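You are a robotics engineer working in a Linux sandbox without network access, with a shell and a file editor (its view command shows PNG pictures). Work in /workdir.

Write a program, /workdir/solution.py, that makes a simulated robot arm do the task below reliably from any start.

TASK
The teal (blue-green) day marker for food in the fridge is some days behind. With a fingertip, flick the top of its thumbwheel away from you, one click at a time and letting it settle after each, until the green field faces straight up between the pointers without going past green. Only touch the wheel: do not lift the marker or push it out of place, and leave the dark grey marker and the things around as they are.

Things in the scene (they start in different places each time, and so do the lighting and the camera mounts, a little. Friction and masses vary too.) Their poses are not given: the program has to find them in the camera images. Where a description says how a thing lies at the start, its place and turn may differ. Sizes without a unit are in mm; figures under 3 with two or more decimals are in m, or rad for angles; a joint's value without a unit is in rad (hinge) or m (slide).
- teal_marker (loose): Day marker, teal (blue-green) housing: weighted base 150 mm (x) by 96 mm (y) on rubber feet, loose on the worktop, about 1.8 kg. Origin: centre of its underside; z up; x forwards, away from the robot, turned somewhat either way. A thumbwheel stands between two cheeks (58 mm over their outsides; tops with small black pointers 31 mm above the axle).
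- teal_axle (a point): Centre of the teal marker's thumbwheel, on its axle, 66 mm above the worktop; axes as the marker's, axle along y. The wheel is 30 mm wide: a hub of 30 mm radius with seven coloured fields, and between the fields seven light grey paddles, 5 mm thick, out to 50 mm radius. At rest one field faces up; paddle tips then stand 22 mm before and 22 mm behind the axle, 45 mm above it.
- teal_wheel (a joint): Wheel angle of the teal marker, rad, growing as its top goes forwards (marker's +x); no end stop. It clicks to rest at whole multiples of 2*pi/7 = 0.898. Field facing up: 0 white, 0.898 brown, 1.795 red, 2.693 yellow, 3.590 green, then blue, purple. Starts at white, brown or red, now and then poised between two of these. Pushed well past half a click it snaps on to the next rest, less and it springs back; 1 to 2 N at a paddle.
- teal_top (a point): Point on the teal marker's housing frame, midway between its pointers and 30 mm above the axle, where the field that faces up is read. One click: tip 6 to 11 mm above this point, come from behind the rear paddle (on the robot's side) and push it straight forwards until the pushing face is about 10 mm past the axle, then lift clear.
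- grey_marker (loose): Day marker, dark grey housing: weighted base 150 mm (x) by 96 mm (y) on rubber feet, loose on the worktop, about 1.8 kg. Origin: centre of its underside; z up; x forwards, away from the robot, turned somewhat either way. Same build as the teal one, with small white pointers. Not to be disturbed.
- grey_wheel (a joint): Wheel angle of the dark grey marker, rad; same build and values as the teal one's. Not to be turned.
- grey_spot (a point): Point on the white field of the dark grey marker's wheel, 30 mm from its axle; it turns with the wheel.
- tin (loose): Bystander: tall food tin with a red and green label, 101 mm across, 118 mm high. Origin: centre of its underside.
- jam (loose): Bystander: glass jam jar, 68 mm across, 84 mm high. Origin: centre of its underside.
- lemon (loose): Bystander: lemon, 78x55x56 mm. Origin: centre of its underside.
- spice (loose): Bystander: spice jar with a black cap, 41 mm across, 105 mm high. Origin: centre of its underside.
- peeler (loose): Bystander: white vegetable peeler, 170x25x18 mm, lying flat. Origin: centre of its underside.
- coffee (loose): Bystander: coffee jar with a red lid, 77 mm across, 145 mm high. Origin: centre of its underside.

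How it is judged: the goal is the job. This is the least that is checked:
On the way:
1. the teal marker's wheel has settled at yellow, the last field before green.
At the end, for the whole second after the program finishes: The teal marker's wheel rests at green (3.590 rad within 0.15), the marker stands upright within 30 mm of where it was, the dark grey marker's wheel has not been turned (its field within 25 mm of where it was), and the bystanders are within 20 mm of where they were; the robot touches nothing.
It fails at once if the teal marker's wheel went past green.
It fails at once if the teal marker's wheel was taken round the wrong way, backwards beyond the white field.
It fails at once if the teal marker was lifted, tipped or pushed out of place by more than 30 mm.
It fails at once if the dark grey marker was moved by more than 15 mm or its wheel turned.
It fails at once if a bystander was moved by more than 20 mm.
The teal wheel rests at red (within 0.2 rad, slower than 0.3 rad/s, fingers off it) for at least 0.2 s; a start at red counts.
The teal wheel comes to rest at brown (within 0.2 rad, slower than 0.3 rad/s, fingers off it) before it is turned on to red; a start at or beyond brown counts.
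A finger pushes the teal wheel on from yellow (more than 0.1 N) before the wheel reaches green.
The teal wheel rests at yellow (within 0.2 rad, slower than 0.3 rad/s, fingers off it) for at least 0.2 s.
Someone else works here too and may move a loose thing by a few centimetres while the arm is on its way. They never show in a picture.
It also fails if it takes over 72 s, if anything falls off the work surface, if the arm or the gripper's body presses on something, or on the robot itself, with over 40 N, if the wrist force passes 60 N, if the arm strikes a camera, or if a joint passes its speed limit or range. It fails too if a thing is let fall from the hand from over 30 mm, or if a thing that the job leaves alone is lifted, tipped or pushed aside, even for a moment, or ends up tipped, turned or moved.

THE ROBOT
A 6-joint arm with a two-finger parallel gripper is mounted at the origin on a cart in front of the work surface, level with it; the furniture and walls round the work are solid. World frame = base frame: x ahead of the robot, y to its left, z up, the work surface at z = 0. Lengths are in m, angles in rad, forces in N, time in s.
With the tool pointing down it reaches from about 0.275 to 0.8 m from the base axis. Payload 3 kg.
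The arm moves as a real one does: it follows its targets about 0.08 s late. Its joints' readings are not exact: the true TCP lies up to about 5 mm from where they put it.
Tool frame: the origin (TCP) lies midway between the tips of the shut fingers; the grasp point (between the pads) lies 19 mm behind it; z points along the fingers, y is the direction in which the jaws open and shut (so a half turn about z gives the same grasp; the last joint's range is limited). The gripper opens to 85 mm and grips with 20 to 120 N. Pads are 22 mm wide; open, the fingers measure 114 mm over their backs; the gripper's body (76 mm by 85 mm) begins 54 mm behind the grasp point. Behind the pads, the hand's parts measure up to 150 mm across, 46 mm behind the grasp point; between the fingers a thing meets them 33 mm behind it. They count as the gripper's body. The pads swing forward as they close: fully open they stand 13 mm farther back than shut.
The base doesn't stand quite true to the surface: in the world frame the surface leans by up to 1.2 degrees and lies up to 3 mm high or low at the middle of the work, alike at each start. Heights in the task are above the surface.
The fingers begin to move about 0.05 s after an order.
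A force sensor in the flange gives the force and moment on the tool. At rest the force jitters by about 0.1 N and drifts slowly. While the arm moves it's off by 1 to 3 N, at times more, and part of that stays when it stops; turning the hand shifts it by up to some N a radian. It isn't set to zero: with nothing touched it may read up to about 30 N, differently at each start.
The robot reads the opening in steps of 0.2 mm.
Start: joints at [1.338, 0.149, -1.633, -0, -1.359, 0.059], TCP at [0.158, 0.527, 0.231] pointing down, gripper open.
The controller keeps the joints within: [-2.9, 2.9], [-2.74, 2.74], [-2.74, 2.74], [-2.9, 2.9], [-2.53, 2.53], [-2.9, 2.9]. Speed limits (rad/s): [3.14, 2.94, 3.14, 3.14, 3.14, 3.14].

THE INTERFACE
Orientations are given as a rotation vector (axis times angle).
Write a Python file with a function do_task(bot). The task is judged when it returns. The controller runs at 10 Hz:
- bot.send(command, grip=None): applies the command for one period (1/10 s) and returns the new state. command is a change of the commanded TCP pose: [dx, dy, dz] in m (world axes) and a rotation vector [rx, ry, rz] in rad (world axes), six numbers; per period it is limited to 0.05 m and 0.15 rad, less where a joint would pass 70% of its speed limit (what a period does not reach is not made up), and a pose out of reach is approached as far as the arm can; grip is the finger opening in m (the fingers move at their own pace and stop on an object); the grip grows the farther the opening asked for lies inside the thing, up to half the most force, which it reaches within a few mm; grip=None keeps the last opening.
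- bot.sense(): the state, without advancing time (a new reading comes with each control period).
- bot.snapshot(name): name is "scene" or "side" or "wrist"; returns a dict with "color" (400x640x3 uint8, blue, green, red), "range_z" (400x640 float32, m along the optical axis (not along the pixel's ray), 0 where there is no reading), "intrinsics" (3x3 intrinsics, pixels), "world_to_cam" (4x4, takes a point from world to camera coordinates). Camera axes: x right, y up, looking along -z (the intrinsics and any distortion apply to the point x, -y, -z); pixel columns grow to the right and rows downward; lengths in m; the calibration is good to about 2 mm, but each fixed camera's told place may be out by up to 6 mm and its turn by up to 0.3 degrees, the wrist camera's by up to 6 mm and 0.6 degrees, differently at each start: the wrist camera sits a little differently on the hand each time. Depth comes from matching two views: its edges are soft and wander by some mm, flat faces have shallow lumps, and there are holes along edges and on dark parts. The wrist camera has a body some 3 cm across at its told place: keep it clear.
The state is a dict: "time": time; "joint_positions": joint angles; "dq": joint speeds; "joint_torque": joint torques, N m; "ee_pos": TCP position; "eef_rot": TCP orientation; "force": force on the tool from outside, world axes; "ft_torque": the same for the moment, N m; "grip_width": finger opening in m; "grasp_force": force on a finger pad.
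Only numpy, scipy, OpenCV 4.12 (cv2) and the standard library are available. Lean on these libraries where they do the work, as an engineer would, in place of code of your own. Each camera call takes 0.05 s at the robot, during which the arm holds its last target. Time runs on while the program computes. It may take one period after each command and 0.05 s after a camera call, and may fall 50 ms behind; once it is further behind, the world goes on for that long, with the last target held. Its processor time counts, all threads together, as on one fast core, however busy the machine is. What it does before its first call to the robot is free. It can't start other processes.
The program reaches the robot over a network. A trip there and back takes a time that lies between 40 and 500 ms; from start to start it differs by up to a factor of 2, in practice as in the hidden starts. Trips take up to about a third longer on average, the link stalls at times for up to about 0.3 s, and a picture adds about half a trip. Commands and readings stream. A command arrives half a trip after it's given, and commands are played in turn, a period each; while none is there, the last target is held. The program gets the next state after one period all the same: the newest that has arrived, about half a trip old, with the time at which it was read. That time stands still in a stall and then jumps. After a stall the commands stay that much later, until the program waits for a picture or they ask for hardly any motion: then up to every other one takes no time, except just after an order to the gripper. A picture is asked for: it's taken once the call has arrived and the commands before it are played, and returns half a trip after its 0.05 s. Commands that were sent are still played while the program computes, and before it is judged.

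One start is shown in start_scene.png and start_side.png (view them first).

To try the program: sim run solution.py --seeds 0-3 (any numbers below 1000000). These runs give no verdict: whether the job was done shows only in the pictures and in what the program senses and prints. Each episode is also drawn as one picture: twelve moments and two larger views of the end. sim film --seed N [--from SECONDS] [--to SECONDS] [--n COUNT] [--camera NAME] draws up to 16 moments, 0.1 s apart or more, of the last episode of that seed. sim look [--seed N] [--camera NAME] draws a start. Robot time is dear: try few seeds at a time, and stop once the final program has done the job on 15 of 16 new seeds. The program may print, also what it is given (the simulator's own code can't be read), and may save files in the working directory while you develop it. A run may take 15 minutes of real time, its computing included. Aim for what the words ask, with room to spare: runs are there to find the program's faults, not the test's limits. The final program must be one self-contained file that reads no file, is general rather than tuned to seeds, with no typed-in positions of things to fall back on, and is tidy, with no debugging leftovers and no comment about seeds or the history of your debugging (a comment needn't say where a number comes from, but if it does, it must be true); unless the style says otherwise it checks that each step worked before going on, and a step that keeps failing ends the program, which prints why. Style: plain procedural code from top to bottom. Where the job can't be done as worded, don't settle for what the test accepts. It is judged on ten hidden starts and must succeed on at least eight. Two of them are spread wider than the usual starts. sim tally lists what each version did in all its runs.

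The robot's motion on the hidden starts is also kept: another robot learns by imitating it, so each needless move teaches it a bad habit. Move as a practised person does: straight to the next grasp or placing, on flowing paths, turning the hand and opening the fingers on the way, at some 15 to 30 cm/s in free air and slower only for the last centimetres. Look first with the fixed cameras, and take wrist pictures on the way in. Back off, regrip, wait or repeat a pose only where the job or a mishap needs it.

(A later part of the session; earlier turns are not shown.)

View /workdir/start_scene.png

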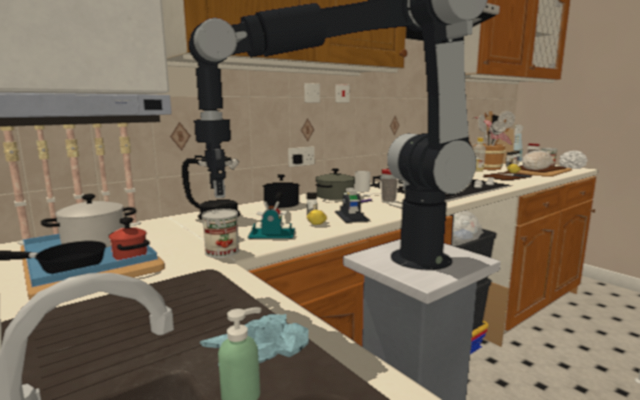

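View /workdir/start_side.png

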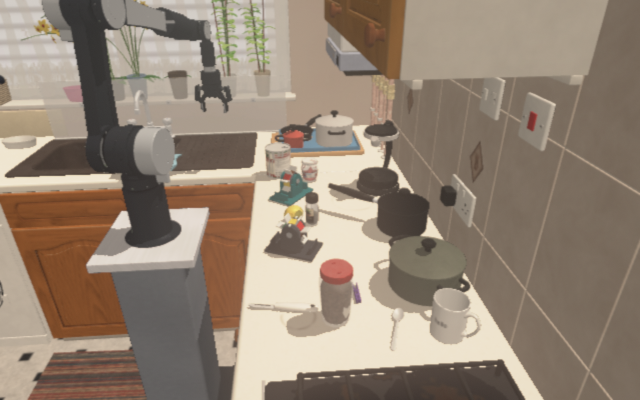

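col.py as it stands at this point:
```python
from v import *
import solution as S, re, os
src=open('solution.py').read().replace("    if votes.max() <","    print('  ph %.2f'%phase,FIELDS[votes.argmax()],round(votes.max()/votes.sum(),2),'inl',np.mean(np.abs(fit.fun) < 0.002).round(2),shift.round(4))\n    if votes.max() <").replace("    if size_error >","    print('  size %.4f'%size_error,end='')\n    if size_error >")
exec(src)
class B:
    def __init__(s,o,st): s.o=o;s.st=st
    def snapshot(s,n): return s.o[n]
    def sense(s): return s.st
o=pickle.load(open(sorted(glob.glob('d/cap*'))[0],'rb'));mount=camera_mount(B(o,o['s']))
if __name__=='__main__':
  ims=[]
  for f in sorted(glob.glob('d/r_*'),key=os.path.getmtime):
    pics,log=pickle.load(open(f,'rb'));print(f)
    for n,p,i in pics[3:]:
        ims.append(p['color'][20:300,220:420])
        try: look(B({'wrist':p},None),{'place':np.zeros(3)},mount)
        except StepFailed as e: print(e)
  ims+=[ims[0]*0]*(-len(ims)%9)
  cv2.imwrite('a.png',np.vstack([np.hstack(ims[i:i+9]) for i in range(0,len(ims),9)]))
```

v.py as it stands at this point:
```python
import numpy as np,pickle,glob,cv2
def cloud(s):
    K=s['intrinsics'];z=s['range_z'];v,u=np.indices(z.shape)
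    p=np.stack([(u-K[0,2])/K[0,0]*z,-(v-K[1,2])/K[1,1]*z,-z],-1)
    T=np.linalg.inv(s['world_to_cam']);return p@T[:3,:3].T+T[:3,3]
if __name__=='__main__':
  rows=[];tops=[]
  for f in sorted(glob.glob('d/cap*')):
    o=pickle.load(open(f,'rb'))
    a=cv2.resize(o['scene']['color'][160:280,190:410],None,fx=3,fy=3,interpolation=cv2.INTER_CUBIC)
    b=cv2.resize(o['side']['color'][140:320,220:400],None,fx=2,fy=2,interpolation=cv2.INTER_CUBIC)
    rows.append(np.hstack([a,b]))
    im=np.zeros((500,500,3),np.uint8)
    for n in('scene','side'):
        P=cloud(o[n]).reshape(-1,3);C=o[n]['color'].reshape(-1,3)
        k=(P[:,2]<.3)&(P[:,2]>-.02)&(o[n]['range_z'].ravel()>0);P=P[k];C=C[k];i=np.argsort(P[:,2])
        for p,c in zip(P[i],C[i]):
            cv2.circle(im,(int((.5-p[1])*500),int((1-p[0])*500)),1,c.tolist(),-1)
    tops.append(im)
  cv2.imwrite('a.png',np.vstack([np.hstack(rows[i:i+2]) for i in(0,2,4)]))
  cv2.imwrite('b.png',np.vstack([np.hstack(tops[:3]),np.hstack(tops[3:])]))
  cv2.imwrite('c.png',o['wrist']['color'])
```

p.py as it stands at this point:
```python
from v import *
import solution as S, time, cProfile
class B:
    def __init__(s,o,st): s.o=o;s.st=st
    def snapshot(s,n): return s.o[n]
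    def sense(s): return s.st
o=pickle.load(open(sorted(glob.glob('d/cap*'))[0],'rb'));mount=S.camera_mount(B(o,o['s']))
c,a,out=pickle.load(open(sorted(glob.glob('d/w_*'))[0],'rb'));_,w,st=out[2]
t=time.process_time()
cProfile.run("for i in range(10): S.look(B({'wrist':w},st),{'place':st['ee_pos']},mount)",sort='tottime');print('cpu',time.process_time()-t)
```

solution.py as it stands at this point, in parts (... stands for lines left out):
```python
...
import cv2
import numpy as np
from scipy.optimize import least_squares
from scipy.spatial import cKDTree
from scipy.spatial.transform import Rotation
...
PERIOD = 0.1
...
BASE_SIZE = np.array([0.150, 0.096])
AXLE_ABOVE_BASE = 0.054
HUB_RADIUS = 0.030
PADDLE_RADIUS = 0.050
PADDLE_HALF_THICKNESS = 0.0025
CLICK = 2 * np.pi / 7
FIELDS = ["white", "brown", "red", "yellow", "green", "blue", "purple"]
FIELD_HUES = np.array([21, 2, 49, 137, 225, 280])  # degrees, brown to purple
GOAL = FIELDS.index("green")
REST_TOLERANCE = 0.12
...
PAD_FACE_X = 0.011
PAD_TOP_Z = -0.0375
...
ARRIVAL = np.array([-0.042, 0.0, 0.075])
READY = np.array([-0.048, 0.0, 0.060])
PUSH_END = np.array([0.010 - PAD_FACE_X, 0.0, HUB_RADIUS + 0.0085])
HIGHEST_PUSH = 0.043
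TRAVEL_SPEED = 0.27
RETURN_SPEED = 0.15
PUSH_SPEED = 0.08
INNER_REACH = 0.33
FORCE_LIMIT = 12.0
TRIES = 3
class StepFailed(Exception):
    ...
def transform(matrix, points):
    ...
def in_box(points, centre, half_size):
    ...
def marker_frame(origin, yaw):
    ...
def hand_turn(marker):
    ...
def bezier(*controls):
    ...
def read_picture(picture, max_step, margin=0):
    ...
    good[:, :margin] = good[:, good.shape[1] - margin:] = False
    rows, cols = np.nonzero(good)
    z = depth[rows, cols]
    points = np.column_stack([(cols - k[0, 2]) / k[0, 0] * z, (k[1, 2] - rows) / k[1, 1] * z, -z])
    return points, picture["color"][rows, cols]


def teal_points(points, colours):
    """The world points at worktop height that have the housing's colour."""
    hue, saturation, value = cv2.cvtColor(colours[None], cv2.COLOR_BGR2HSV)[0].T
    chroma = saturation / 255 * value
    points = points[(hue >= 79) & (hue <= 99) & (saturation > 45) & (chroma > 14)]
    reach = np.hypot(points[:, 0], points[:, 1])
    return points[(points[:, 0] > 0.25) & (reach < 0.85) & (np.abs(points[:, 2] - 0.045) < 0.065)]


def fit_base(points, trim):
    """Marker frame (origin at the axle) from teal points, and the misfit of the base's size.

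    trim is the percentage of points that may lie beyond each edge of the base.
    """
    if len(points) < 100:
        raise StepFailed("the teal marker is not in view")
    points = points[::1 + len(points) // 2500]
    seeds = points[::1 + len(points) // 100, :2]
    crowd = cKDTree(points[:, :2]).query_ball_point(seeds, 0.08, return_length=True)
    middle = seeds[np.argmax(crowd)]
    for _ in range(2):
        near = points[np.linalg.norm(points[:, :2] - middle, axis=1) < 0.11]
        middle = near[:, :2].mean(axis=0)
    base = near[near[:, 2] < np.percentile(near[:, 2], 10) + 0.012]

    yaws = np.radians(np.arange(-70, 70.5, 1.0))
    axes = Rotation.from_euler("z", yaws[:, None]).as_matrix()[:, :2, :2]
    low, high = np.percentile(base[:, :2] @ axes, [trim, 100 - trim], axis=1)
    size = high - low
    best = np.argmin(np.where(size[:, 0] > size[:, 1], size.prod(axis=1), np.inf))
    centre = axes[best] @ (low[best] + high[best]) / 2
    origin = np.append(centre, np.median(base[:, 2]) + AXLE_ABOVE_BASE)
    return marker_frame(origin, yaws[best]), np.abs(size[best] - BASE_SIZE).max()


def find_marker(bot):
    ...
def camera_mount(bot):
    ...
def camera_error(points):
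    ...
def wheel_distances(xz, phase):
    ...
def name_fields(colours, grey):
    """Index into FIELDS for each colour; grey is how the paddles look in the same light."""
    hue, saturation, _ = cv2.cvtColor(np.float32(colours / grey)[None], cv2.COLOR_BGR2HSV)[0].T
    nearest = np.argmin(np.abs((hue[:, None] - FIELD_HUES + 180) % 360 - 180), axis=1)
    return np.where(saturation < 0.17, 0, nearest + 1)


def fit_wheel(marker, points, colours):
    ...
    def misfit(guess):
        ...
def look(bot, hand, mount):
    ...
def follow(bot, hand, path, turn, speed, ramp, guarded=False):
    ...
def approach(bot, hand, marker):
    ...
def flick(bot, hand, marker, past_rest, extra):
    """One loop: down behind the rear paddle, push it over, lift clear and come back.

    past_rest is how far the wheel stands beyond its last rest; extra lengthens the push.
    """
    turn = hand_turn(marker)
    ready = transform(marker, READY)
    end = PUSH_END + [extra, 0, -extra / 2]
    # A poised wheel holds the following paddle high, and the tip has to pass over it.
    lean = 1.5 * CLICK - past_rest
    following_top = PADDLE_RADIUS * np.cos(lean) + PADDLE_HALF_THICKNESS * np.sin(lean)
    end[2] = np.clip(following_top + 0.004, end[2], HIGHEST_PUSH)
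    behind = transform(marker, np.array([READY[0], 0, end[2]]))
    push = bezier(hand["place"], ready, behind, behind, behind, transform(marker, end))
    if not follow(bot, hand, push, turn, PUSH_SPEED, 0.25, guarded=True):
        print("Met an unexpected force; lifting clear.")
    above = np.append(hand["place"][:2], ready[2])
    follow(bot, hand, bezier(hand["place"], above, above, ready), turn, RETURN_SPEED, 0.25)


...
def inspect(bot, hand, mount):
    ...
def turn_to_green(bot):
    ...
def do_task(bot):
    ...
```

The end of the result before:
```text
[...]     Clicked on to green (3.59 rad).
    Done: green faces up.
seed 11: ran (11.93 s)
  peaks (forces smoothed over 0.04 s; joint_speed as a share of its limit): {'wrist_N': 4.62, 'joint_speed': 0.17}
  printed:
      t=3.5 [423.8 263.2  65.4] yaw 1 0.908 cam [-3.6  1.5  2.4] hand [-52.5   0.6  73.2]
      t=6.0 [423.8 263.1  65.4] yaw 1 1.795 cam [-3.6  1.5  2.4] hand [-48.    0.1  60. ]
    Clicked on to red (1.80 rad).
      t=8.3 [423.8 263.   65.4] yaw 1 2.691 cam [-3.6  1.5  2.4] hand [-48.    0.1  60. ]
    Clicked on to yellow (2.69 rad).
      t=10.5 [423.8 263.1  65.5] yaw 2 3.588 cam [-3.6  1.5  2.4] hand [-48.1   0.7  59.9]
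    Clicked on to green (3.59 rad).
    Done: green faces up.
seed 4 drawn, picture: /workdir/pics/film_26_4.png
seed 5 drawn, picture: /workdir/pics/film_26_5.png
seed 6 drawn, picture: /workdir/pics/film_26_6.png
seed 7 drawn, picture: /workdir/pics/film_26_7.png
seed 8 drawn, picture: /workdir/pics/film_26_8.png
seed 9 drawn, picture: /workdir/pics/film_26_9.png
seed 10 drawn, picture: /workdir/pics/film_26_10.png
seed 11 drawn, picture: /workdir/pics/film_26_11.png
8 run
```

```bash
cd /workdir; sim film --seed 8 --from 3.9 --to 6.0 --n 16 --camera wrist; cat > t2.py <<'E'
from col import *
for f in ['d/r_494_317.pkl']:
    pics,log=pickle.load(open(f,'rb'))
    m,a=look(B({'wrist':pics[3][1]},None),{'place':np.zeros(3)},mount)
    for c,s in log[:pics[5][2]]: print('%.2f'%s['time'],(transform(np.linalg.inv(m),s['ee_pos'])*1e3).round(1),(m[:3,:3].T@(s['force']-log[pics[3][2]][1]['force'])).round(1),round(s['grip_width'],3),'v %.2f'%(np.linalg.norm(c[:3])*10))
E
python3 t2.py
```

View /workdir/pics/film_26_8.png

```text
picture: /workdir/pics/part_0_8.png
  size 0.0045  ph -0.00 brown 1.0 inl 1.0 [-0.0009  0.    ]
1.24 [-324.6  226.7  166.8] [ 1.2 -4.8  0.2] 0.086 v 0.03
1.32 [-324.6  226.7  166.9] [ 1.2 -5.1  0. ] 0.086 v 0.08
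1.45 [-324.6  226.7  166.8] [ 1.  -4.9 -0.1] 0.082 v 0.13
1.56 [-323.3  225.9  166.6] [ 0.5 -4.   0.5] 0.067 v 0.18
1.65 [-317.9  220.8  164.8] [ 0.1 -4.3 -0.2] 0.054 v 0.23
1.75 [-309.3  213.5  163. ] [ 1.3 -4.  -0.3] 0.039 v 0.25
1.85 [-300.   206.4  161.8] [-0.5 -3.3  0.1] 0.023 v 0.25
1.93 [-288.7  197.2  159.5] [ 0.4 -3.1 -0.7] 0.011 v 0.25
2.05 [-266.   178.1  154.5] [-0.3 -3.6 -1.5] 0.0 v 0.25
2.15 [-246.6  162.   150.2] [ 0.4 -4.3 -0.2] 0.0 v 0.25
2.20 [-237.  154.  148.] [ 0.3 -3.5  0.4] 0.0 v 0.25
2.20 [-237.  154.  148.] [ 0.3 -3.5  0.4] 0.0 v 0.25
2.45 [-189.   114.3  136.6] [ 0.8 -3.2 -0.5] 0.0 v 0.25
2.56 [-179.5  106.1  134.7] [ 0.1 -2.8 -0.1] 0.0 v 0.25
2.62 [-177.4  104.8  134.7] [-2.1 -1.3 -0.4] 0.0 v 0.25
2.76 [-154.4   87.5  131.2] [-1.9 -1.4  0. ] 0.0 v 0.23
2.80 [-146.4   80.8  129. ] [ 0.2 -2.7  0.3] 0.0 v 0.18
2.93 [-121.1   59.1  120.3] [-0.5 -2.4 -0.5] 0.0 v 0.13
3.04 [-102.1   40.8  110.9] [-2.2 -1.8  0.8] 0.0 v 0.08
3.12 [-89.6  28.2 103.5] [-0.6 -2.7  0.5] 0.0 v 0.03
3.79 [-46.9  -4.4  69.5] [0. 0. 0.] 0.0 v 0.02
3.86 [-46.8  -4.3  69.5] [ 0.2 -0.3 -0.1] 0.0 v 0.05
3.98 [-46.3  -3.9  70.2] [-0.1  0.5 -0. ] 0.0 v 0.08
4.09 [-45.6  -3.4  69. ] [-0.7  0.3  0.2] 0.0 v 0.08
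4.15 [-44.8  -2.8  67.5] [-0.7 -0.4  0.2] 0.0 v 0.07
4.23 [-43.   -1.6  64.1] [-0.6  0.2  0.6] 0.0 v 0.08
4.38 [-43.6  -1.   52.3] [-1.1  0.3 -0. ] 0.0 v 0.08
4.48 [-43.7  -0.6  43. ] [ 0.1 -0.7  0.6] 0.0 v 0.08
4.58 [-43.4  -0.4  36.4] [-1.3 -0.2 -0.2] 0.0 v 0.08
4.68 [-34.7   2.3  36.2] [-2.3 -0.2  0.9] 0.0 v 0.08
4.79 [-23.3   3.3  38.1] [-2.5  0.5  1.9] -0.0 v 0.05
4.88 [-16.1   2.5  38.8] [-0.9  0.8  1. ] 0.0 v 0.02
4.97 [-8.3  1.4 38.8] [-1.5  0.1 -0.1] 0.0 v 0.03
5.04 [-4.3  0.8 38.6] [-0.3 -0.4  0.3] 0.0 v 0.08
5.17 [-0.7  0.  38.5] [-0.2 -0.5  0. ] 0.0 v 0.13
5.28 [-1.2 -0.5 39.1] [-0.2 -0.1 -0.6] 0.0 v 0.14
5.38 [-2.7 -1.4 42.4] [-0.7 -0.7 -1.4] 0.0 v 0.14
5.47 [-3.7 -1.9 53.5] [ 1.2 -0.8 -0.4] 0.0 v 0.08
5.58 [-14.5  -1.6  62.5] [ 0.1 -0.7  0.3] 0.0 v 0.03
6.10 [-47.1   0.1  61.8] [-0.3 -0.8  0.4] 0.0 v 0.01
6.18 [-47.1   0.3  61.8] [-0.  -1.   0.1] 0.0 v 0.04
6.24 [-47.1   0.4  61.8] [-0.  -1.   0.5] 0.0 v 0.07
6.40 [-47.4   0.3  60.1] [ 0.  -0.6  0.1] 0.0 v 0.07
6.50 [-47.    0.6  57.7] [ 0.2 -0.9  0.8] 0.0 v 0.07
6.60 [-46.8   0.8  51.2] [-0.3 -0.6  0.4] 0.0 v 0.07
6.70 [-46.2   1.2  42.4] [ 0.5 -0.  -0.3] 0.0 v 0.07
6.80 [-44.3   0.7  35.7] [-1.3 -0.4 -0.7] 0.0 v 0.07
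6.89 [-35.1   1.7  36.1] [-0.5 -0.4  0.5] 0.0 v 0.07
6.97 [-26.9   2.3  37.6] [-3.3 -0.7  3.4] 0.0 v 0.04
7.09 [-16.2   1.6  38.7] [-1.7  0.9  0.8] -0.0 v 0.01
7.21 [-7.4  0.6 38.6] [-1.1  0.  -0.2] 0.0 v 0.03
7.27 [-4.1  0.3 38.5] [-0.  -0.6 -1.1] 0.0 v 0.08
7.40 [-0.7 -0.3 38.5] [-0.8 -0.8 -0. ] 0.0 v 0.13
7.48 [-1.  -0.6 39.2] [-0.4 -0.   0.5] 0.0 v 0.14
7.60 [-2.6 -1.6 42.8] [0. 0. 0.] 0.0 v 0.14
7.67 [-2.9 -1.8 48.5] [-0.4 -0.1 -1. ] 0.0 v 0.08
7.78 [-8.6 -1.6 60.8] [1.4 0.7 1. ] 0.0 v 0.03
```

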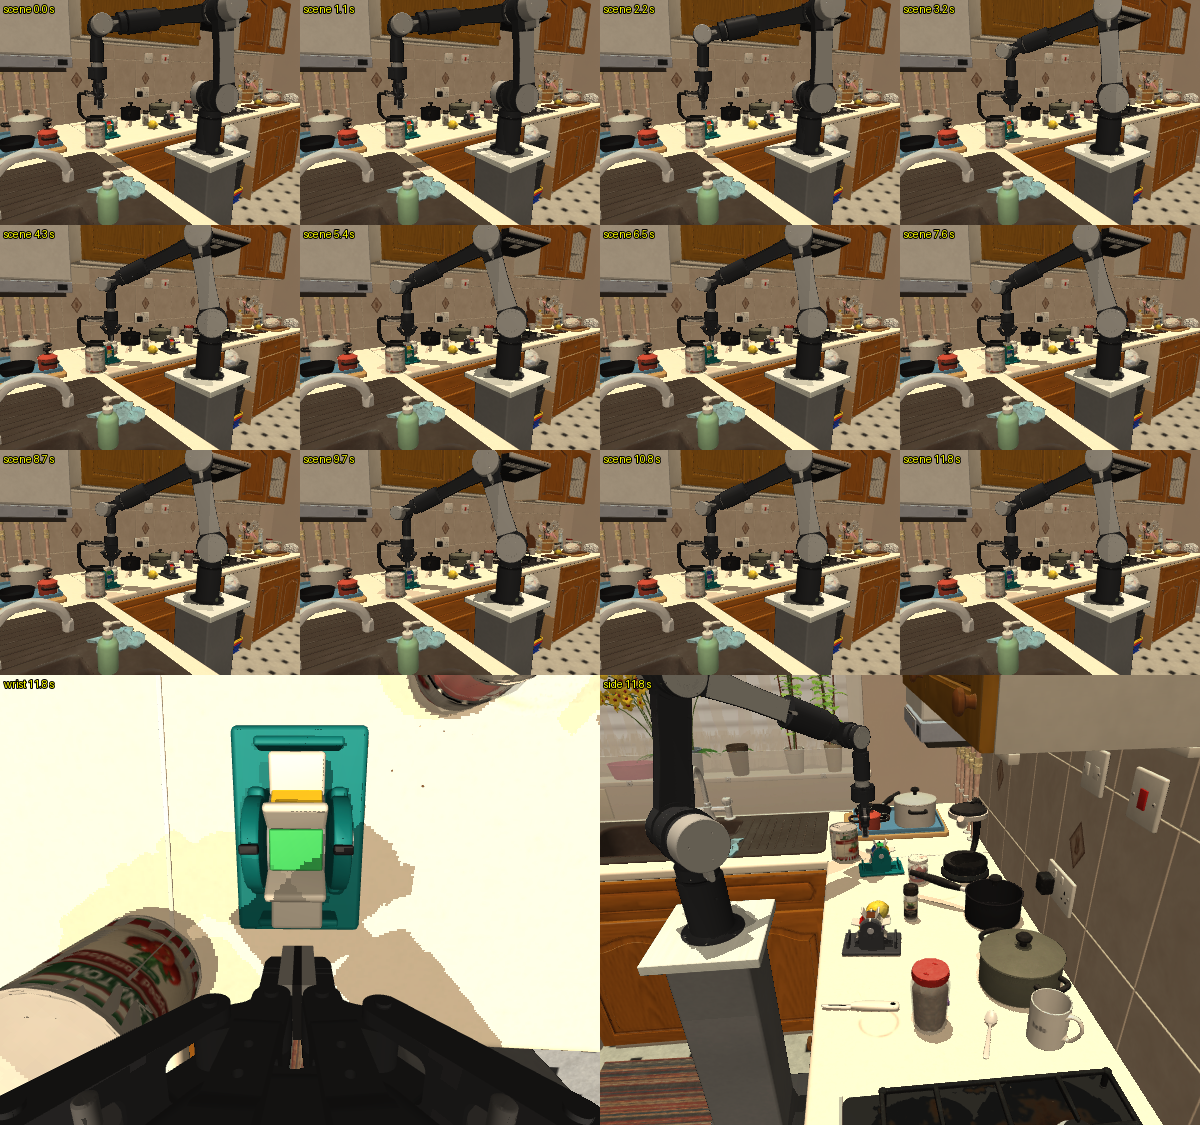

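```bash
cd /workdir; python3 - <<'E'
s=open('solution.py').read()
s=s.replace('ready, behind, behind, behind, transform','ready, behind, behind, transform')
s=s.replace("following_top + 0.004","following_top + 0.005")
open('solution.py','w').write(s)
E
cat >> devtail.py <<'E'
SHIFT=False
_fm=find_marker
def find_marker(bot):
    m=_fm(bot)
    if SHIFT:
        r=np.random.default_rng(int(abs(m[1,3])*1e6));a=r.uniform(0,6.28)
        d=[.048*np.cos(a),.048*np.sin(a),0];print('  shift',np.round(d,3));m=m@marker_frame(d,r.uniform(-.2,.2))
    return m
E
cat solution.py devtail.py | sed 's/^SHIFT=False/SHIFT=True/' > dev.py; sim run dev.py --seeds 12-16 | grep -v Clicked;  cat solution.py devtail.py > dev.py; sim run dev.py --seeds 2; sed -i 's/r_494_317/r_440_-231/' t2.py; python3 t2.py | tail -42
```

```text
seed 12: ran (12.81 s)
  peaks (forces smoothed over 0.04 s; joint_speed as a share of its limit): {'wrist_N': 5.05, 'joint_speed': 0.2}
  printed:
      shift [ 0.036 -0.032  0.   ]
      t=5.1 [517.6  38.2  68. ] yaw 2 1.792 cam [ 3.3 -0.3 -3.5] hand [-18.3 -38.3  74.7]
      t=6.4 [518.   39.   68.1] yaw 2 1.792 cam [ 3.3 -0.3 -3.5] hand [-42.5  -0.8  74.9]
      t=8.9 [518.1  39.   68.2] yaw 2 2.688 cam [ 3.2 -0.2 -3.5] hand [-48.1   0.1  60. ]
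      t=11.3 [518.   39.2  68.2] yaw 2 3.586 cam [ 3.3 -0.2 -3.4] hand [-48.   -0.2  60. ]
    Done: green faces up.
seed 13: ran (12.22 s)
  peaks (forces smoothed over 0.04 s; joint_speed as a share of its limit): {'wrist_N': 4.87, 'joint_speed': 0.25}
  printed:
      shift [-0.048 -0.002  0.   ]
      t=4.7 [410.8 -79.4  71.4] yaw -3 None cam [ 1.   3.  -2.2] hand [-91.6  -4.1  77.5]
      t=6.0 [418.2 -80.3  70.8] yaw -3 1.796 cam [ 1.   3.  -2.1] hand [-49.5   0.5  75.5]
      t=8.5 [418.1 -80.3  70.7] yaw -3 2.681 cam [ 1.   3.  -2.1] hand [-47.9   0.   60.1]
      t=10.8 [418.  -80.3  70.7] yaw -3 3.578 cam [ 1.   3.  -2.1] hand [-47.9   0.   60. ]
    Done: green faces up.
seed 14: ran (15.9 s)
  peaks (forces smoothed over 0.04 s; joint_speed as a share of its limit): {'wrist_N': 4.23, 'joint_speed': 0.22}
  printed:
      shift [-0.007  0.047  0.   ]
      t=4.2 [492.7 -51.9  69.3] yaw -6 0.445 cam [-1.6  1.5 -0.2] hand [-53.7  46.1  71.2]
      t=5.3 [492.2 -53.2  69.3] yaw -6 0.445 cam [-1.7  1.4 -0.3] hand [-41.7   1.3  75. ]
      t=7.7 [492.  -53.2  69.3] yaw -5 0.889 cam [-1.6  1.5 -0.3] hand [-47.9   0.8  60. ]
      t=10.0 [491.9 -53.4  69.4] yaw -5 1.786 cam [-1.6  1.5 -0.3] hand [-47.9   0.2  59.9]
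      t=12.2 [492.  -52.9  69.3] yaw -6 2.683 cam [-1.6  1.6 -0.4] hand [-48.1  -1.3  60.1]
      t=14.5 [491.9 -53.5  69.4] yaw -5 3.582 cam [-1.6  1.4 -0.3] hand [-47.9   1.4  59.9]
    Done: green faces up.
seed 15: ran (12.08 s)
  peaks (forces smoothed over 0.04 s; joint_speed as a share of its limit): {'wrist_N': 4.23, 'joint_speed': 0.21}
  printed:
      shift [-0.021 -0.043  0.   ]
      t=4.2 [450.5 167.4  66.8] yaw -2 1.811 cam [ 2.3 -5.3 -3.6] hand [-79.7 -52.5  70.3]
      t=5.5 [451.1 168.7  66.6] yaw -1 1.813 cam [ 2.3 -5.3 -3.7] hand [-42.6  -0.6  75.2]
      t=8.1 [451.2 168.6  66.6] yaw -1 2.696 cam [ 2.2 -5.3 -3.7] hand [-48.1   0.1  60. ]
      t=10.6 [451.1 168.6  66.6] yaw -1 3.594 cam [ 2.2 -5.3 -3.6] hand [-47.9   0.   60. ]
    Done: green faces up.
seed 16: ran (13.79 s)
  peaks (forces smoothed over 0.04 s; joint_speed as a share of its limit): {'wrist_N': 4.97, 'joint_speed': 0.26}
  printed:
      shift [-0.017 -0.045  0.   ]
      t=6.1 [ 426.1 -306.8   73.5] yaw 5 1.8 cam [-1.9 -1.4 -2.8] hand [-66.7 -33.9  74.3]
      t=7.5 [ 426.6 -306.    73.9] yaw 5 1.799 cam [-1.9 -1.3 -2.8] hand [-42.6  -0.7  74.7]
      t=10.0 [ 426.6 -305.8   73.9] yaw 5 2.698 cam [-1.9 -1.3 -2.8] hand [-48.   -0.2  60. ]
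      t=12.3 [ 426.7 -305.7   73.9] yaw 5 3.592 cam [-1.9 -1.3 -2.8] hand [-48.1  -0.1  60. ]
    Done: green faces up.
seed 12 drawn, picture: /workdir/pics/film_31_12.png
seed 13 drawn, picture: /workdir/pics/film_31_13.png
seed 14 drawn, picture: /workdir/pics/film_31_14.png
seed 15 drawn, picture: /workdir/pics/film_31_15.png
seed 16 drawn, picture: /workdir/pics/film_31_16.png
5 run
seed 2: ran (16.01 s)
  peaks (forces smoothed over 0.04 s; joint_speed as a share of its limit): {'wrist_N': 4.69, 'joint_speed': 0.25}
  printed:
      t=5.3 [ 440.2 -230.8   72.6] yaw 15 0.515 cam [-3.3  0.7  1.2] hand [-46.    6.3  73.8]
      t=7.7 [ 440.1 -230.9   72.5] yaw 15 0.903 cam [-3.2  0.7  1.2] hand [-47.8   0.   60.2]
    Clicked on to brown (0.90 rad).
      t=10.0 [ 440.  -230.9   72.6] yaw 15 1.798 cam [-3.2  0.7  1.3] hand [-48.    0.   59.9]
    Clicked on to red (1.80 rad).
      t=12.3 [ 440.3 -230.6   72.4] yaw 15 2.697 cam [-3.3  0.8  1.1] hand [-48.3  -0.2  60.2]
    Clicked on to yellow (2.70 rad).
      t=14.6 [ 440.1 -230.7   72.5] yaw 15 3.595 cam [-3.2  0.6  1.2] hand [-47.9   0.1  59.9]
    Clicked on to green (3.60 rad).
    Done: green faces up.
seed 2 drawn, picture: /workdir/pics/film_32_2.png
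1 run
4.31 [-53.7 145.  107.9] [ 1.  -0.4 -0.6] 0.0 v 0.24
4.42 [-52.5 114.9 104. ] [-0.5  0.  -0.8] 0.0 v 0.18
4.53 [-51.3  87.  100. ] [-0.6  0.2  0.2] 0.0 v 0.13
4.63 [-50.2  62.   95.6] [ 0.5 -0.5  0.5] 0.0 v 0.08
4.73 [-49.4  40.5  90.6] [ 1.5 -1.1  0.6] 0.0 v 0.03
5.44 [-46.    6.7  74.5] [0. 0. 0.] 0.0 v 0.02
5.56 [-46.    6.5  74.5] [-0.1 -0.   0. ] 0.0 v 0.05
5.66 [-46.1   6.5  74.3] [ 0.1 -0.2 -0.1] 0.0 v 0.08
5.77 [-45.9   5.6  73.3] [ 0.2 -0.7  0.5] 0.0 v 0.08
5.84 [-45.6   4.2  71.6] [ 0.2 -0.2  0.3] 0.0 v 0.08
5.93 [-44.7   1.4  67.7] [-0.3 -0.8 -0.5] 0.0 v 0.08
6.02 [-44.1  -0.9  62.2] [ 0.5 -0.5 -0.3] 0.0 v 0.08
6.12 [-44.4  -1.1  53.3] [-0.  -0.5 -0.4] 0.0 v 0.08
6.26 [-43.1  -0.9  42.1] [-0.3 -1.8 -0.9] 0.0 v 0.08
6.36 [-37.6   0.4  38.4] [-0.   0.  -1.4] 0.0 v 0.08
6.46 [-29.7  -0.1  39.4] [-0.5 -0.2 -0.5] 0.0 v 0.05
6.55 [-21.3  -0.4  40.6] [ 0.7 -0.8 -0.7] 0.0 v 0.02
6.65 [-12.4  -0.3  40.9] [-0.1 -0.8 -1.2] 0.0 v 0.03
6.74 [-5.7 -0.  40.7] [ 1.1 -0.7 -0.9] 0.0 v 0.08
6.85 [-1.2  0.1 40.6] [ 0.7 -0.8 -0.2] 0.0 v 0.12
6.95 [ 0.3 -0.1 41.1] [ 0.3 -0.3 -0.6] 0.0 v 0.13
7.01 [ 0.1  0.  41.6] [ 0.5 -0.8 -0.6] 0.0 v 0.13
7.11 [-1.9  1.6 45.6] [ 1.  -0.8 -0.8] 0.0 v 0.08
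7.27 [-10.    0.1  61.9] [ 1.2 -1.2  1.3] 0.0 v 0.03
7.83 [-47.6  -0.1  61.3] [ 0.6 -0.5 -0.9] 0.0 v 0.01
7.93 [-47.6  -0.1  61.3] [ 0.6 -0.7 -0.7] 0.0 v 0.04
8.05 [-47.6  -0.1  61.3] [ 0.7 -0.7 -0.8] 0.0 v 0.07
8.14 [-48.    0.2  60.9] [ 0.6 -0.6 -0.3] 0.0 v 0.07
8.26 [-48.5   0.7  57.7] [ 0.3 -0.2 -0.5] 0.0 v 0.07
8.34 [-47.5  -0.3  52.6] [ 0.3 -0.3 -0. ] 0.0 v 0.07
8.44 [-46.   -0.9  44.9] [ 0.9 -1.9 -0.4] 0.0 v 0.07
8.49 [-44.9   0.2  40.8] [ 0.4 -1.9 -0.9] 0.0 v 0.07
8.64 [-34.7   1.6  36.4] [ 0.7 -1.5 -1. ] 0.0 v 0.07
8.72 [-27.    0.9  37.5] [-1.7 -0.1  1.3] -0.0 v 0.04
8.82 [-18.3   0.5  38.3] [-1.3 -0.7  1.1] 0.0 v 0.01
8.94 [-9.2  0.4 38.5] [-0.3 -0.2 -0.9] 0.0 v 0.03
9.05 [-3.   0.4 38.4] [ 0.4 -0.8 -0.5] 0.0 v 0.08
9.13 [-0.9  0.3 38.4] [ 0.1 -0.8 -0.9] 0.0 v 0.13
9.26 [ 0.2 -0.2 39.3] [ 0.5 -0.8 -1.3] 0.0 v 0.14
9.35 [-1.2  1.  42.4] [ 1.3 -0.5 -0.8] 0.0 v 0.14
9.45 [-3.9  1.9 53.1] [ 1.4 -0.  -0.9] 0.0 v 0.08
9.55 [-12.4  -0.4  62.7] [ 1.9 -0.7  0.1] 0.0 v 0.03
```

```bash
cd /workdir; cat > t3.py <<'E'
from v import *
from solution import *
for f in sorted(glob.glob('d/r_*')):
    pics,log=pickle.load(open(f,'rb'));P=[];out=''
    for n,p,i in pics[1:3]:
        pts,c=read_picture(p,.05);W=transform(np.linalg.inv(p['world_to_cam']),pts);P.append(teal_points(W,c))
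        h=cv2.cvtColor(c[None],cv2.COLOR_BGR2HSV)[0];k=(h[:,0]>75)&(h[:,0]<112)&(h[:,1]>45)&(h[:,2]>60)&(W[:,1]>.55)&(W[:,0]>.25)&(abs(W[:,2])<.1)
        if k.sum()>20: out+=' board n%d hue%.0f reach%.2f z%.3f'%(k.sum(),np.median(h[k,0]),np.percentile(np.hypot(W[k,0],W[k,1]),5),np.median(W[k,2]))
    n=[len(p) for p in P];P=np.vstack(P);m,e=fit_base(P,2.);far=np.linalg.norm(P[:,:2]-m[:2,3],axis=1)>.12
    print(f,n,far.sum(),(m[:3,3]*1e3).round(),round(np.degrees(np.arctan2(m[1,0],m[0,0]))),out)
E
python3 t3.py; python3 col.py | grep size | awk '{print $2}' | sort | tail -8;python3 col.py | grep ph | awk '{print $6,$8}' | sort | head -3
```

```text
d/r_1580_1755.pkl [605, 689] 0 [391. 147.  68.] 3  board n1663 hue101 reach0.76 z0.019 board n372 hue102 reach0.77 z0.020
d/r_1660_1855.pkl [411, 1071] 11 [ 407. -101.   74.] -13  board n777 hue100 reach0.74 z0.016 board n373 hue101 reach0.80 z0.025
d/r_404_149.pkl [605, 689] 0 [391. 147.  68.] 3  board n1663 hue101 reach0.76 z0.019 board n372 hue102 reach0.77 z0.020
d/r_413_181.pkl [715, 678] 0 [408. 177.  63.] 33  board n1239 hue102 reach0.75 z0.018 board n413 hue102 reach0.76 z0.012
d/r_414_174.pkl [410, 692] 0 [404. 169.  65.] -23  board n719 hue102 reach0.73 z0.014 board n417 hue102 reach0.75 z0.021
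d/r_415_-103.pkl [411, 1071] 11 [ 407. -101.   74.] -13  board n777 hue100 reach0.74 z0.016 board n373 hue101 reach0.80 z0.025
d/r_418_-80.pkl [471, 1030] 0 [409. -81.  74.] -3  board n870 hue102 reach0.74 z0.017 board n391 hue103 reach0.77 z0.023
d/r_424_263.pkl [604, 430] 0 [413. 265.  64.] 3  board n1281 hue102 reach0.74 z0.014 board n333 hue103 reach0.79 z0.025
d/r_427_-306.pkl [422, 1475] 3 [ 418. -305.   73.] 4  board n1349 hue101 reach0.75 z0.015 board n348 hue102 reach0.80 z0.019
d/r_440_-231.pkl [470, 1372] 0 [ 435. -225.   71.] 16  board n1098 hue102 reach0.75 z0.013 board n433 hue102 reach0.76 z0.025
d/r_451_169.pkl [542, 612] 0 [432. 168.  62.] -1  board n657 hue102 reach0.73 z0.014 board n408 hue102 reach0.78 z0.014
d/r_468_-186.pkl [420, 0] 1 [ 456. -167.   71.] 24  board n533 hue100 reach0.74 z0.017 board n145 hue101 reach0.84 z0.019
d/r_472_-98.pkl [315, 1041] 0 [463. -96.  69.] -21  board n648 hue101 reach0.74 z0.011 board n353 hue102 reach0.77 z0.020
d/r_484_-115.pkl [402, 760] 0 [ 471. -112.   70.] 5  board n835 hue102 reach0.74 z0.017 board n371 hue102 reach0.77 z0.024
d/r_492_-53.pkl [300, 1034] 2 [484. -54.  65.] -10  board n784 hue101 reach0.74 z0.018 board n428 hue102 reach0.77 z0.015
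d/r_494_-199.pkl [386, 1120] 0 [ 496. -193.   72.] 35  board n1754 hue102 reach0.75 z0.024 board n407 hue104 reach0.78 z0.019
d/r_494_317.pkl [463, 552] 314 [490. 310.  58.] 0  board n1109 hue99 reach0.75 z0.021 board n348 hue98 reach0.75 z0.014
d/r_518_39.pkl [468, 616] 5 [505.  39.  68.] 2  board n1693 hue102 reach0.75 z0.020 board n351 hue102 reach0.80 z0.017
d/r_548_-84.pkl [366, 1034] 133 [544. -94.  67.] -4  board n1007 hue99 reach0.74 z0.013 board n367 hue100 reach0.80 z0.019
0.0056
0.0056
0.0058
0.0060
0.0066
0.0187
0.1417d/r_413_181.pkl
0.1433d/r_414_174.pkl
0.00 0.98
0.97 0.99
0.97 1.0
```

```bash
cd /workdir; cat > t4.py <<'E'
from v import *
pics,log=pickle.load(open('d/r_468_-186.pkl','rb'))
p=pics[2][1];print(pics[2][0],(p['range_z']>0).mean())
cv2.imwrite('a.png',np.hstack([p['color'],cv2.applyColorMap(np.clip(p['range_z']*120,0,255).astype('u1'),cv2.COLORMAP_TURBO)]))
W=cloud(p);k=np.linalg.norm(W-[.468,-.186,.03],axis=-1)<.05;print(k.sum(),np.percentile(cv2.cvtColor(p['color'],cv2.COLOR_BGR2HSV)[k],[20,50,80],axis=0))
E
python3 t4.py
```

View /workdir/a.png

```text
side 0.9601796875
724 [[ 19.  23. 140.]
 [ 21.  36. 143.]
 [ 39.  40. 151.]]
```

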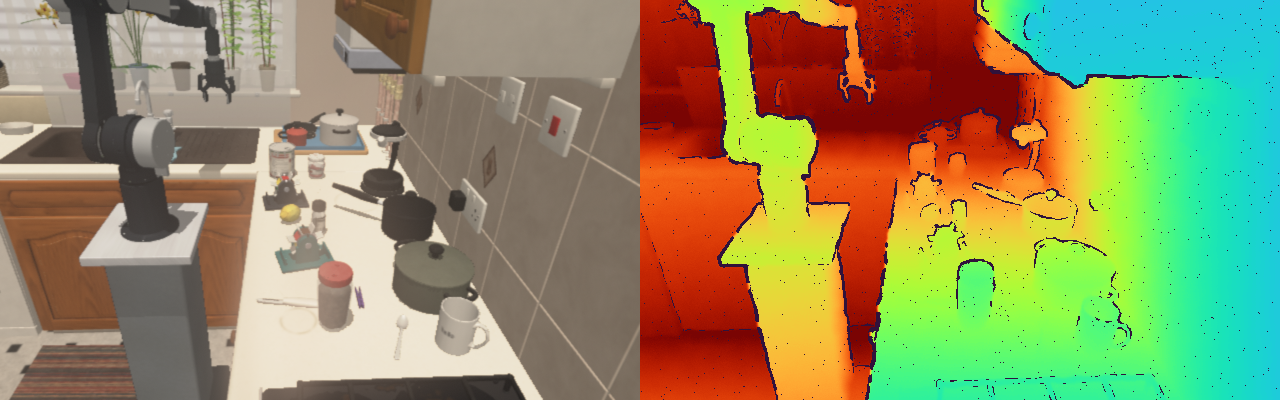

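```bash
cd /workdir; cat > t4.py <<'E'
from v import *
from solution import *
ims=[]
for f in sorted(glob.glob('d/r_*')):
    if len(f.split('_')[1])>3: continue
    c=np.array([float(x) for x in f[4:-4].split('_')])/1e3
    pics,log=pickle.load(open(f,'rb'));out=f.ljust(18)
    for n,p,i in pics[1:4]:
        pts,col=read_picture(p,.05 if n!='wrist' else .006);W=transform(np.linalg.inv(p['world_to_cam']),pts)
        d=np.linalg.norm(W[:,:2]-c,axis=1);t=(d>.1)&(d<.2)&(abs(W[:,2])<.012);tc=np.percentile(col[t],60,axis=0)
        k=(d<.06)&(W[:,2]>.01)&(W[:,2]<.06)
        h=cv2.cvtColor(np.float32(col[k]/tc)[None],cv2.COLOR_BGR2HSV)[0];r=cv2.cvtColor(np.float32(col[k])[None],cv2.COLOR_BGR2HSV)[0]
        out+=' | %s raw %3.0f %.2f bal %3.0f %.2f'%(tc.astype(int),*np.median(r,0)[:2],*np.median(h,0)[:2])
    print(out);ims.append(cv2.resize(pics[3][1]['color'],None,fx=.5,fy=.5))
ims.append(cv2.resize(pickle.load(open('d/r_468_-186.pkl','rb'))[0][2][1]['color'][205:295,230:374],(320,200)))
ims+=[ims[0]*0]*(-len(ims)%6)
cv2.imwrite('a.png',np.vstack([np.hstack(ims[i:i+6]) for i in range(0,len(ims),6)]))
E
python3 t4.py
```

View /workdir/a.png

```text
d/r_404_149.pkl    | [225 239 236] raw 168 0.32 bal 179 0.31 | [226 231 231] raw 174 0.25 bal 179 0.25 | [232 228 225] raw 180 0.60 bal 178 0.59
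d/r_413_181.pkl    | [225 240 244] raw 180 0.75 bal 185 0.77 | [219 231 238] raw 180 0.56 bal 186 0.59 | [219 235 241] raw 180 0.64 bal 186 0.67
d/r_414_174.pkl    | [222 237 241] raw 147 0.25 bal 185 0.28 | [219 231 237] raw 181 0.58 bal 186 0.61 | [194 213 220] raw 182 0.71 bal 189 0.75
d/r_415_-103.pkl   | [231 241 237] raw 178 0.77 bal 181 0.77 | [228 233 233] raw 177 0.60 bal 179 0.60 | [239 238 235] raw 177 0.68 bal 177 0.67
d/r_418_-80.pkl    | [227 240 244] raw 181 0.75 bal 185 0.77 | [221 232 237] raw 182 0.59 bal 186 0.62 | [225 238 243] raw 181 0.51 bal 187 0.55
d/r_424_263.pkl    | [163 182 192] raw 180 0.73 bal 189 0.72 | [214 227 235] raw 171 0.20 bal 187 0.25 | [202 221 231] raw 181 0.76 bal 188 0.79
d/r_427_-306.pkl   | [227 241 239] raw 180 0.78 bal 184 0.79 | [225 233 233] raw 179 0.60 bal 182 0.61 | [205 203 201] raw 180 0.52 bal 179 0.52
d/r_440_-231.pkl   | [214 231 237] raw 180 0.74 bal 186 0.76 | [219 232 238] raw 181 0.58 bal 186 0.61 | [183 205 218] raw 180 0.74 bal 189 0.78
d/r_451_169.pkl    | [231 241 238] raw 180 0.66 bal 183 0.66 | [229 233 233] raw 180 0.61 bal 182 0.61 | [203 199 197] raw 181 0.57 bal 179 0.56
d/r_468_-186.pkl   | [204 229 238] raw 168 0.33 bal 187 0.38 | [207 227 238] raw  42 0.14 bal  75 0.04 | [170 198 214] raw 177 0.73 bal 189 0.78
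d/r_472_-98.pkl    | [224 239 237] raw 167 0.32 bal 181 0.32 | [225 233 233] raw 180 0.38 bal 184 0.40 | [195 200 200] raw 181 0.71 bal 183 0.71
d/r_484_-115.pkl   | [227 240 241] raw 180 0.76 bal 185 0.78 | [221 232 232] raw 171 0.22 bal 184 0.22 | [172 177 176] raw 179 0.48 bal 183 0.49
d/r_492_-53.pkl    | [200 223 229] raw 158 0.21 bal 189 0.25 | [216 231 239] raw 179 0.59 bal 185 0.63 | [176 198 213] raw 174 0.34 bal 190 0.44
d/r_494_-199.pkl   | [226 238 241] raw 178 0.41 bal 185 0.44 | [230 233 234] raw 184 0.62 bal 185 0.62 | [174 173 172] raw 182 0.69 bal 181 0.69
d/r_494_317.pkl    | [216 240 239] raw 130 0.27 bal 176 0.24 | [214 232 230] raw 156 0.22 bal 177 0.21 | [202 211 207] raw 175 0.69 bal 179 0.68
d/r_518_39.pkl     | [228 241 240] raw 180 0.69 bal 185 0.71 | [223 233 234] raw 182 0.60 bal 186 0.62 | [223 228 227] raw 182 0.69 bal 184 0.70
d/r_548_-84.pkl    | [214 238 246] raw 159 0.51 bal 184 0.53 | [212 231 240] raw 177 0.60 bal 185 0.63 | [161 188 207] raw 172 0.42 bal 191 0.52
```

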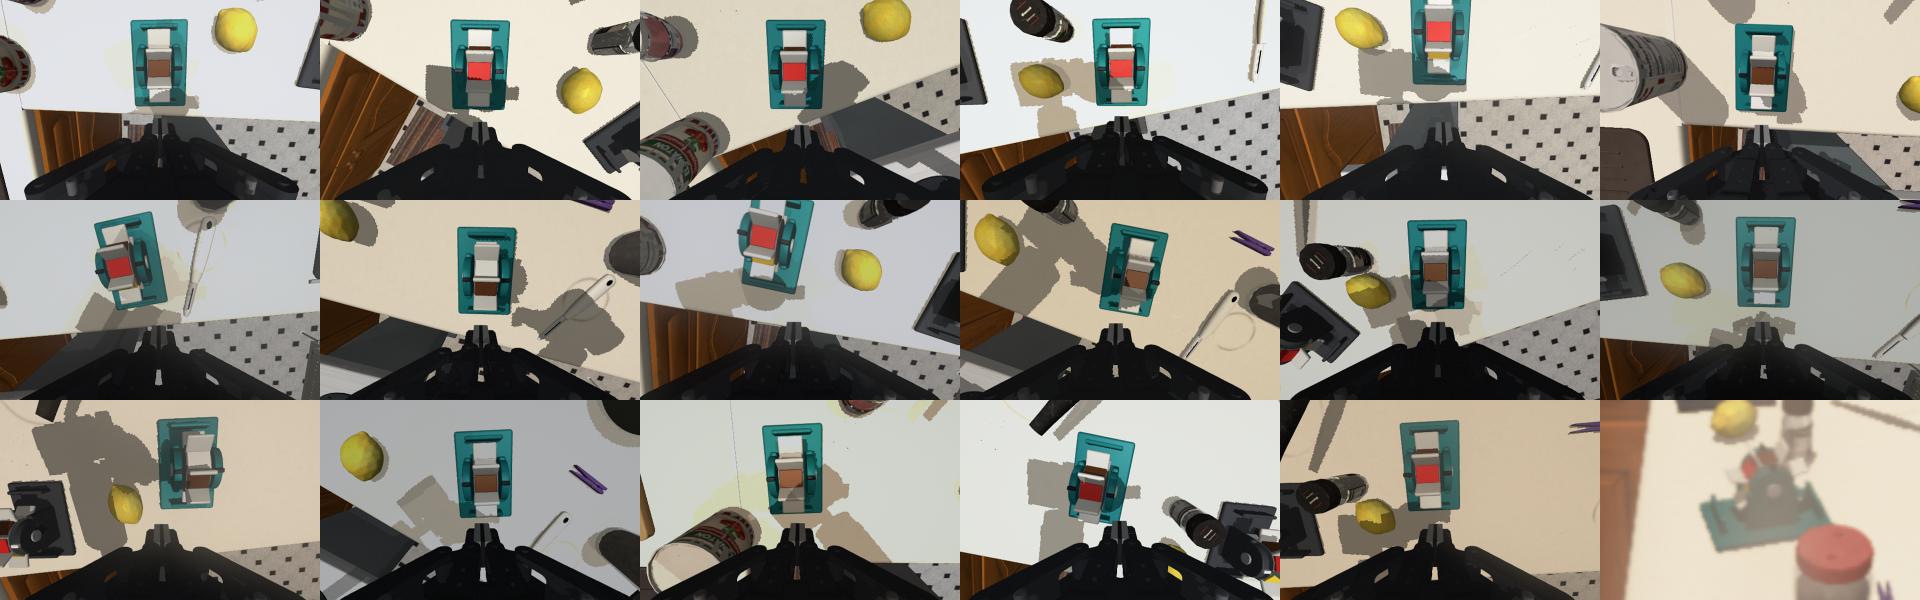

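```bash
cd /workdir; python3 - <<'E'
s=open('solution.py').read()
a=s.index("def teal_points");b=s.index("def fit_base")
s=s[:a]+'''def balanced_hsv(colours, neutral):
    """Hue in degrees, saturation and value, with the colour neutral taken as white."""
    return cv2.cvtColor(np.float32(colours / neutral)[None], cv2.COLOR_BGR2HSV)[0].T


def teal_points(points, colours):
    """The world points in the work area that have the housing's colour, judged against the worktop's."""
    x, y, z = points.T
    in_area = (x > 0.28) & (x * x + y * y < 0.73 ** 2) & (z > -0.02) & (z < 0.11)
    points, colours = points[in_area], colours[in_area]
    worktop = colours[points[:, 2] < 0.015][::10]
    if len(worktop) < 20:
        return points[:0]
    hue, saturation, value = balanced_hsv(colours, np.percentile(worktop, 60, axis=0))
    return points[(hue > 165) & (hue < 198) & (saturation > 0.13) & (saturation * value > 0.06)]


'''+s[b:]
s=s.replace("cv2.cvtColor(np.float32(colours / grey)[None], cv2.COLOR_BGR2HSV)[0].T","balanced_hsv(colours, grey)")
s=s.replace("saturation < 0.17","saturation < 0.14")
open('solution.py','w').write(s)
E
cat > t5.py <<'E'
from v import *
from solution import *
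import time
class B:
    def __init__(s,o,st): s.o=o;s.st=st
    def snapshot(s,n): return s.o[n]
    def sense(s): return s.st
o=pickle.load(open(sorted(glob.glob('d/cap*'))[0],'rb'));mount=camera_mount(B(o,o['s']))
def veil(p,a):
    p=dict(p);c=p['color'].astype('f4');p['color']=((1-a)*c+a*np.percentile(c.reshape(-1,3)[::50],85,axis=0)).astype('u1');return p
for f in sorted(glob.glob('d/r_*')):
    if len(f.split('_')[1])>3: continue
    c=np.array([float(x) for x in f[4:-4].split('_')])/1e3
    pics,log=pickle.load(open(f,'rb'));out=f.ljust(17)
    for n,p,i in pics[1:4]:
        pts,col=read_picture(p,.05 if n!='wrist' else .006);P=teal_points(transform(np.linalg.inv(p['world_to_cam']),pts),col)
        far=np.linalg.norm(P[:,:2]-c,axis=1)>.11;out+=' %d/%d'%((~far).sum(),far.sum())
    for a in (0,.25):
        m=find_marker(B({n:veil(p,a) for n,p,i in pics[1:3]},None));out+=' %s %.0f'%(((m[:2,3]-c)*1e3).round(),np.degrees(np.arctan2(m[1,0],m[0,0])))
    print(out)
    for a in (0,.2,.35):
        out='     %.2f'%a
        for n,p,i in pics[3:]:
            try:
                t=time.process_time();m,an=look(B({'wrist':veil(p,a)},None),{'place':np.zeros(3)},mount);out+=' %s(%.0f,%.0f°)'%(an and round(an,2),np.linalg.norm(m[:2,3]-c)*1e3,np.degrees(np.arctan2(m[1,0],m[0,0])))
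            except StepFailed as e: out+=' ['+str(e)+']'
        print(out)
E
python3 t5.py; python3 p.py | tail -1
```

```text
d/r_404_149.pkl   624/0 717/0 7479/0 [-13.  -2.] 3 [-14.  -2.] 0
     0.00 0.9(1,4°) 1.79(0,4°) 2.69(0,4°) 3.59(0,4°)
     0.20 0.9(1,4°) 1.79(0,4°) 2.69(1,4°) 3.59(1,4°)
     0.35 0.9(0,4°) 1.8(0,4°) 2.69(1,4°) 3.59(1,4°)
d/r_413_181.pkl   729/1 711/0 7917/0 [-5. -4.] 33 [-5. -4.] 33
     0.00 1.8(0,32°) 2.7(1,32°) 3.6(1,32°)
     0.20 1.8(1,32°) 2.7(1,32°) 3.6(1,32°)
     0.35 1.8(1,32°) 2.7(1,32°) 3.6(1,32°)
d/r_414_174.pkl   435/0 718/0 7966/2 [-10.  -5.] -23 [-10.  -5.] -23
     0.00 1.8(1,-22°) 2.69(0,-22°) 3.58(0,-22°) None(77,-26°)
     0.20 1.8(1,-22°) 2.68(0,-21°) 3.58(1,-22°) None(77,-26°)
     0.35 1.8(1,-21°) 2.68(0,-22°) 3.58(0,-22°) None(77,-26°)
d/r_415_-103.pkl  402/0 1077/0 7690/0 [-7.  2.] -14 [-7.  2.] -13
     0.00 1.8(0,-12°) 2.68(1,-12°) 3.58(1,-12°)
     0.20 1.8(1,-12°) 2.68(1,-12°) 3.58(1,-12°)
     0.35 1.8(0,-12°) 2.68(1,-12°) 3.58(1,-12°)
d/r_418_-80.pkl   484/0 1068/0 7481/0 [-9. -1.] -5 [-9. -1.] -3
     0.00 None(7,-3°) 1.8(0,-3°) 2.68(0,-3°) 3.58(0,-3°)
     0.20 None(7,-3°) 1.79(0,-3°) 2.68(0,-3°) 3.58(0,-3°)
     0.35 None(7,-3°) 1.79(0,-3°) 2.68(0,-3°) 3.58(0,-3°)
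d/r_424_263.pkl   643/0 634/0 7566/0 [-11.   2.] 4 [-11.   2.] 3
     0.00 0.91(0,2°) 1.79(0,2°) 2.69(0,1°) 3.59(0,2°)
     0.20 0.91(0,2°) 1.79(0,2°) 2.69(0,2°) 3.59(0,2°)
     0.35 0.91(0,2°) 1.79(0,2°) 2.69(0,1°) 3.59(0,2°)
d/r_427_-306.pkl  426/0 1495/3 8537/0 [-9.  1.] 4 [-8.  1.] 5
     0.00 1.8(1,5°) 1.8(0,5°) 2.7(1,5°) 3.59(0,5°)
     0.20 1.8(1,5°) 1.8(0,5°) 2.7(0,5°) 3.59(0,5°)
     0.35 1.8(1,5°) 1.8(0,5°) 2.7(0,5°) 3.59(0,5°)
d/r_440_-231.pkl  496/0 1416/0 7905/0 [-4.  7.] 16 [-5.  6.] 16
     0.00 0.51(0,15°) 0.9(0,15°) 1.8(0,15°) 2.7(0,15°) 3.59(0,15°)
     0.20 0.51(0,15°) 0.9(0,15°) 1.8(0,15°) 2.7(0,15°) 3.59(0,15°)
     0.35 0.51(0,15°) 0.9(0,15°) 1.8(0,15°) 2.7(0,15°) 3.6(0,15°)
d/r_451_169.pkl   553/0 621/0 8905/0 [-18.  -1.] -3 [-19.  -1.] -1
     0.00 1.81(2,-2°) 1.81(0,-1°) 2.7(0,-2°) 3.59(0,-1°)
     0.20 1.81(2,-2°) 1.81(0,-1°) 2.7(0,-2°) 3.59(0,-1°)
     0.35 1.81(2,-1°) 1.81(0,-1°) 2.7(1,-1°) 3.6(0,-1°)
d/r_468_-186.pkl  466/0 170/0 7731/0 [-10.   8.] 17 [-12.  20.] 24
     0.00 0.9(0,14°) 1.8(1,14°) 2.69(1,14°) 3.59(1,14°)
     0.20 0.9(0,14°) 1.8(1,14°) 2.69(1,14°) 3.59(1,14°)
     0.35 0.9(1,14°) 1.8(1,14°) 2.69(1,14°) 3.59(0,14°)
d/r_472_-98.pkl   318/0 1058/0 7944/0 [-9.  2.] -21 [-8.  2.] -20
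     0.00 0.89(0,-20°) 1.79(0,-20°) 2.69(0,-20°) 3.58(0,-20°)
     0.20 0.9(0,-20°) 1.79(0,-20°) 2.68(0,-20°) 3.58(0,-20°)
     0.35 0.9(0,-20°) 1.79(0,-20°) 2.69(0,-20°) 3.58(0,-20°)
d/r_484_-115.pkl  410/0 1036/0 8051/0 [-13.   3.] 3 [-14.   4.] 6
     0.00 0.89(0,4°) 1.79(0,4°) 2.68(1,4°) 3.58(0,4°)
     0.20 0.89(0,4°) 1.78(1,4°) 2.68(0,4°) 3.58(0,4°)
     0.35 0.89(0,4°) 1.78(0,4°) 2.68(0,4°) 3.58(0,4°)
d/r_492_-53.pkl   343/0 1072/0 8906/0 [-8.  1.] -7 [-8. -1.] -10
     0.00 0.45(1,-6°) 0.44(1,-6°) 0.89(0,-5°) 1.79(0,-5°) 2.69(0,-5°) 3.58(0,-6°)
     0.20 0.44(1,-6°) 0.44(1,-5°) 0.89(0,-5°) 1.78(0,-5°) 2.69(0,-5°) 3.58(0,-5°)
     0.35 0.44(1,-6°) 0.44(1,-6°) -0.01(0,-5°) 1.79(0,-6°) 2.69(0,-5°) 3.58(1,-5°)
d/r_494_-199.pkl  402/0 1155/0 7673/0 [1. 7.] 37 [1. 6.] 36
     0.00 0.92(1,37°) 1.81(0,37°) 2.71(1,38°) 3.6(1,37°)
     0.20 0.92(1,37°) 1.81(0,37°) 2.71(1,38°) 3.6(0,37°)
     0.35 0.92(1,37°) 1.81(0,37°) 2.71(1,37°) 3.6(1,38°)
d/r_494_317.pkl   301/0 588/0 8197/0 [-4. -7.] 0 [-4. -6.] 0
     0.00 0.9(0,3°) 1.79(0,3°) 2.69(0,3°) 3.59(0,3°)
     0.20 0.9(0,3°) 1.79(0,3°) 2.69(0,3°) 3.59(0,3°)
     0.35 0.9(0,3°) 1.79(0,3°) 2.69(0,3°) 3.59(0,3°)
d/r_518_39.pkl    475/0 633/7 7986/0 [-13.   0.] 3 [-13.   0.] 2
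     0.00 1.79(1,2°) 1.79(0,2°) 2.69(0,2°) 3.59(0,2°)
     0.20 1.79(1,2°) 1.79(0,2°) 2.69(0,2°) 3.59(0,2°)
     0.35 1.79(1,2°) 1.79(0,2°) 2.69(0,2°) 3.59(0,2°)
d/r_548_-84.pkl   262/1 1073/0 8146/0 [-3. -7.] -2 [ -3. -10.] -5
     0.00 1.79(1,-1°) 2.69(0,-1°) 3.58(1,-1°) None(73,13°)
     0.20 1.79(1,-1°) 2.69(0,-1°) 3.58(1,-1°) None(73,13°)
     0.35 1.79(1,-1°) 2.69(0,-1°) 3.58(0,-1°) None(73,13°)
cpu 1.077965162
```

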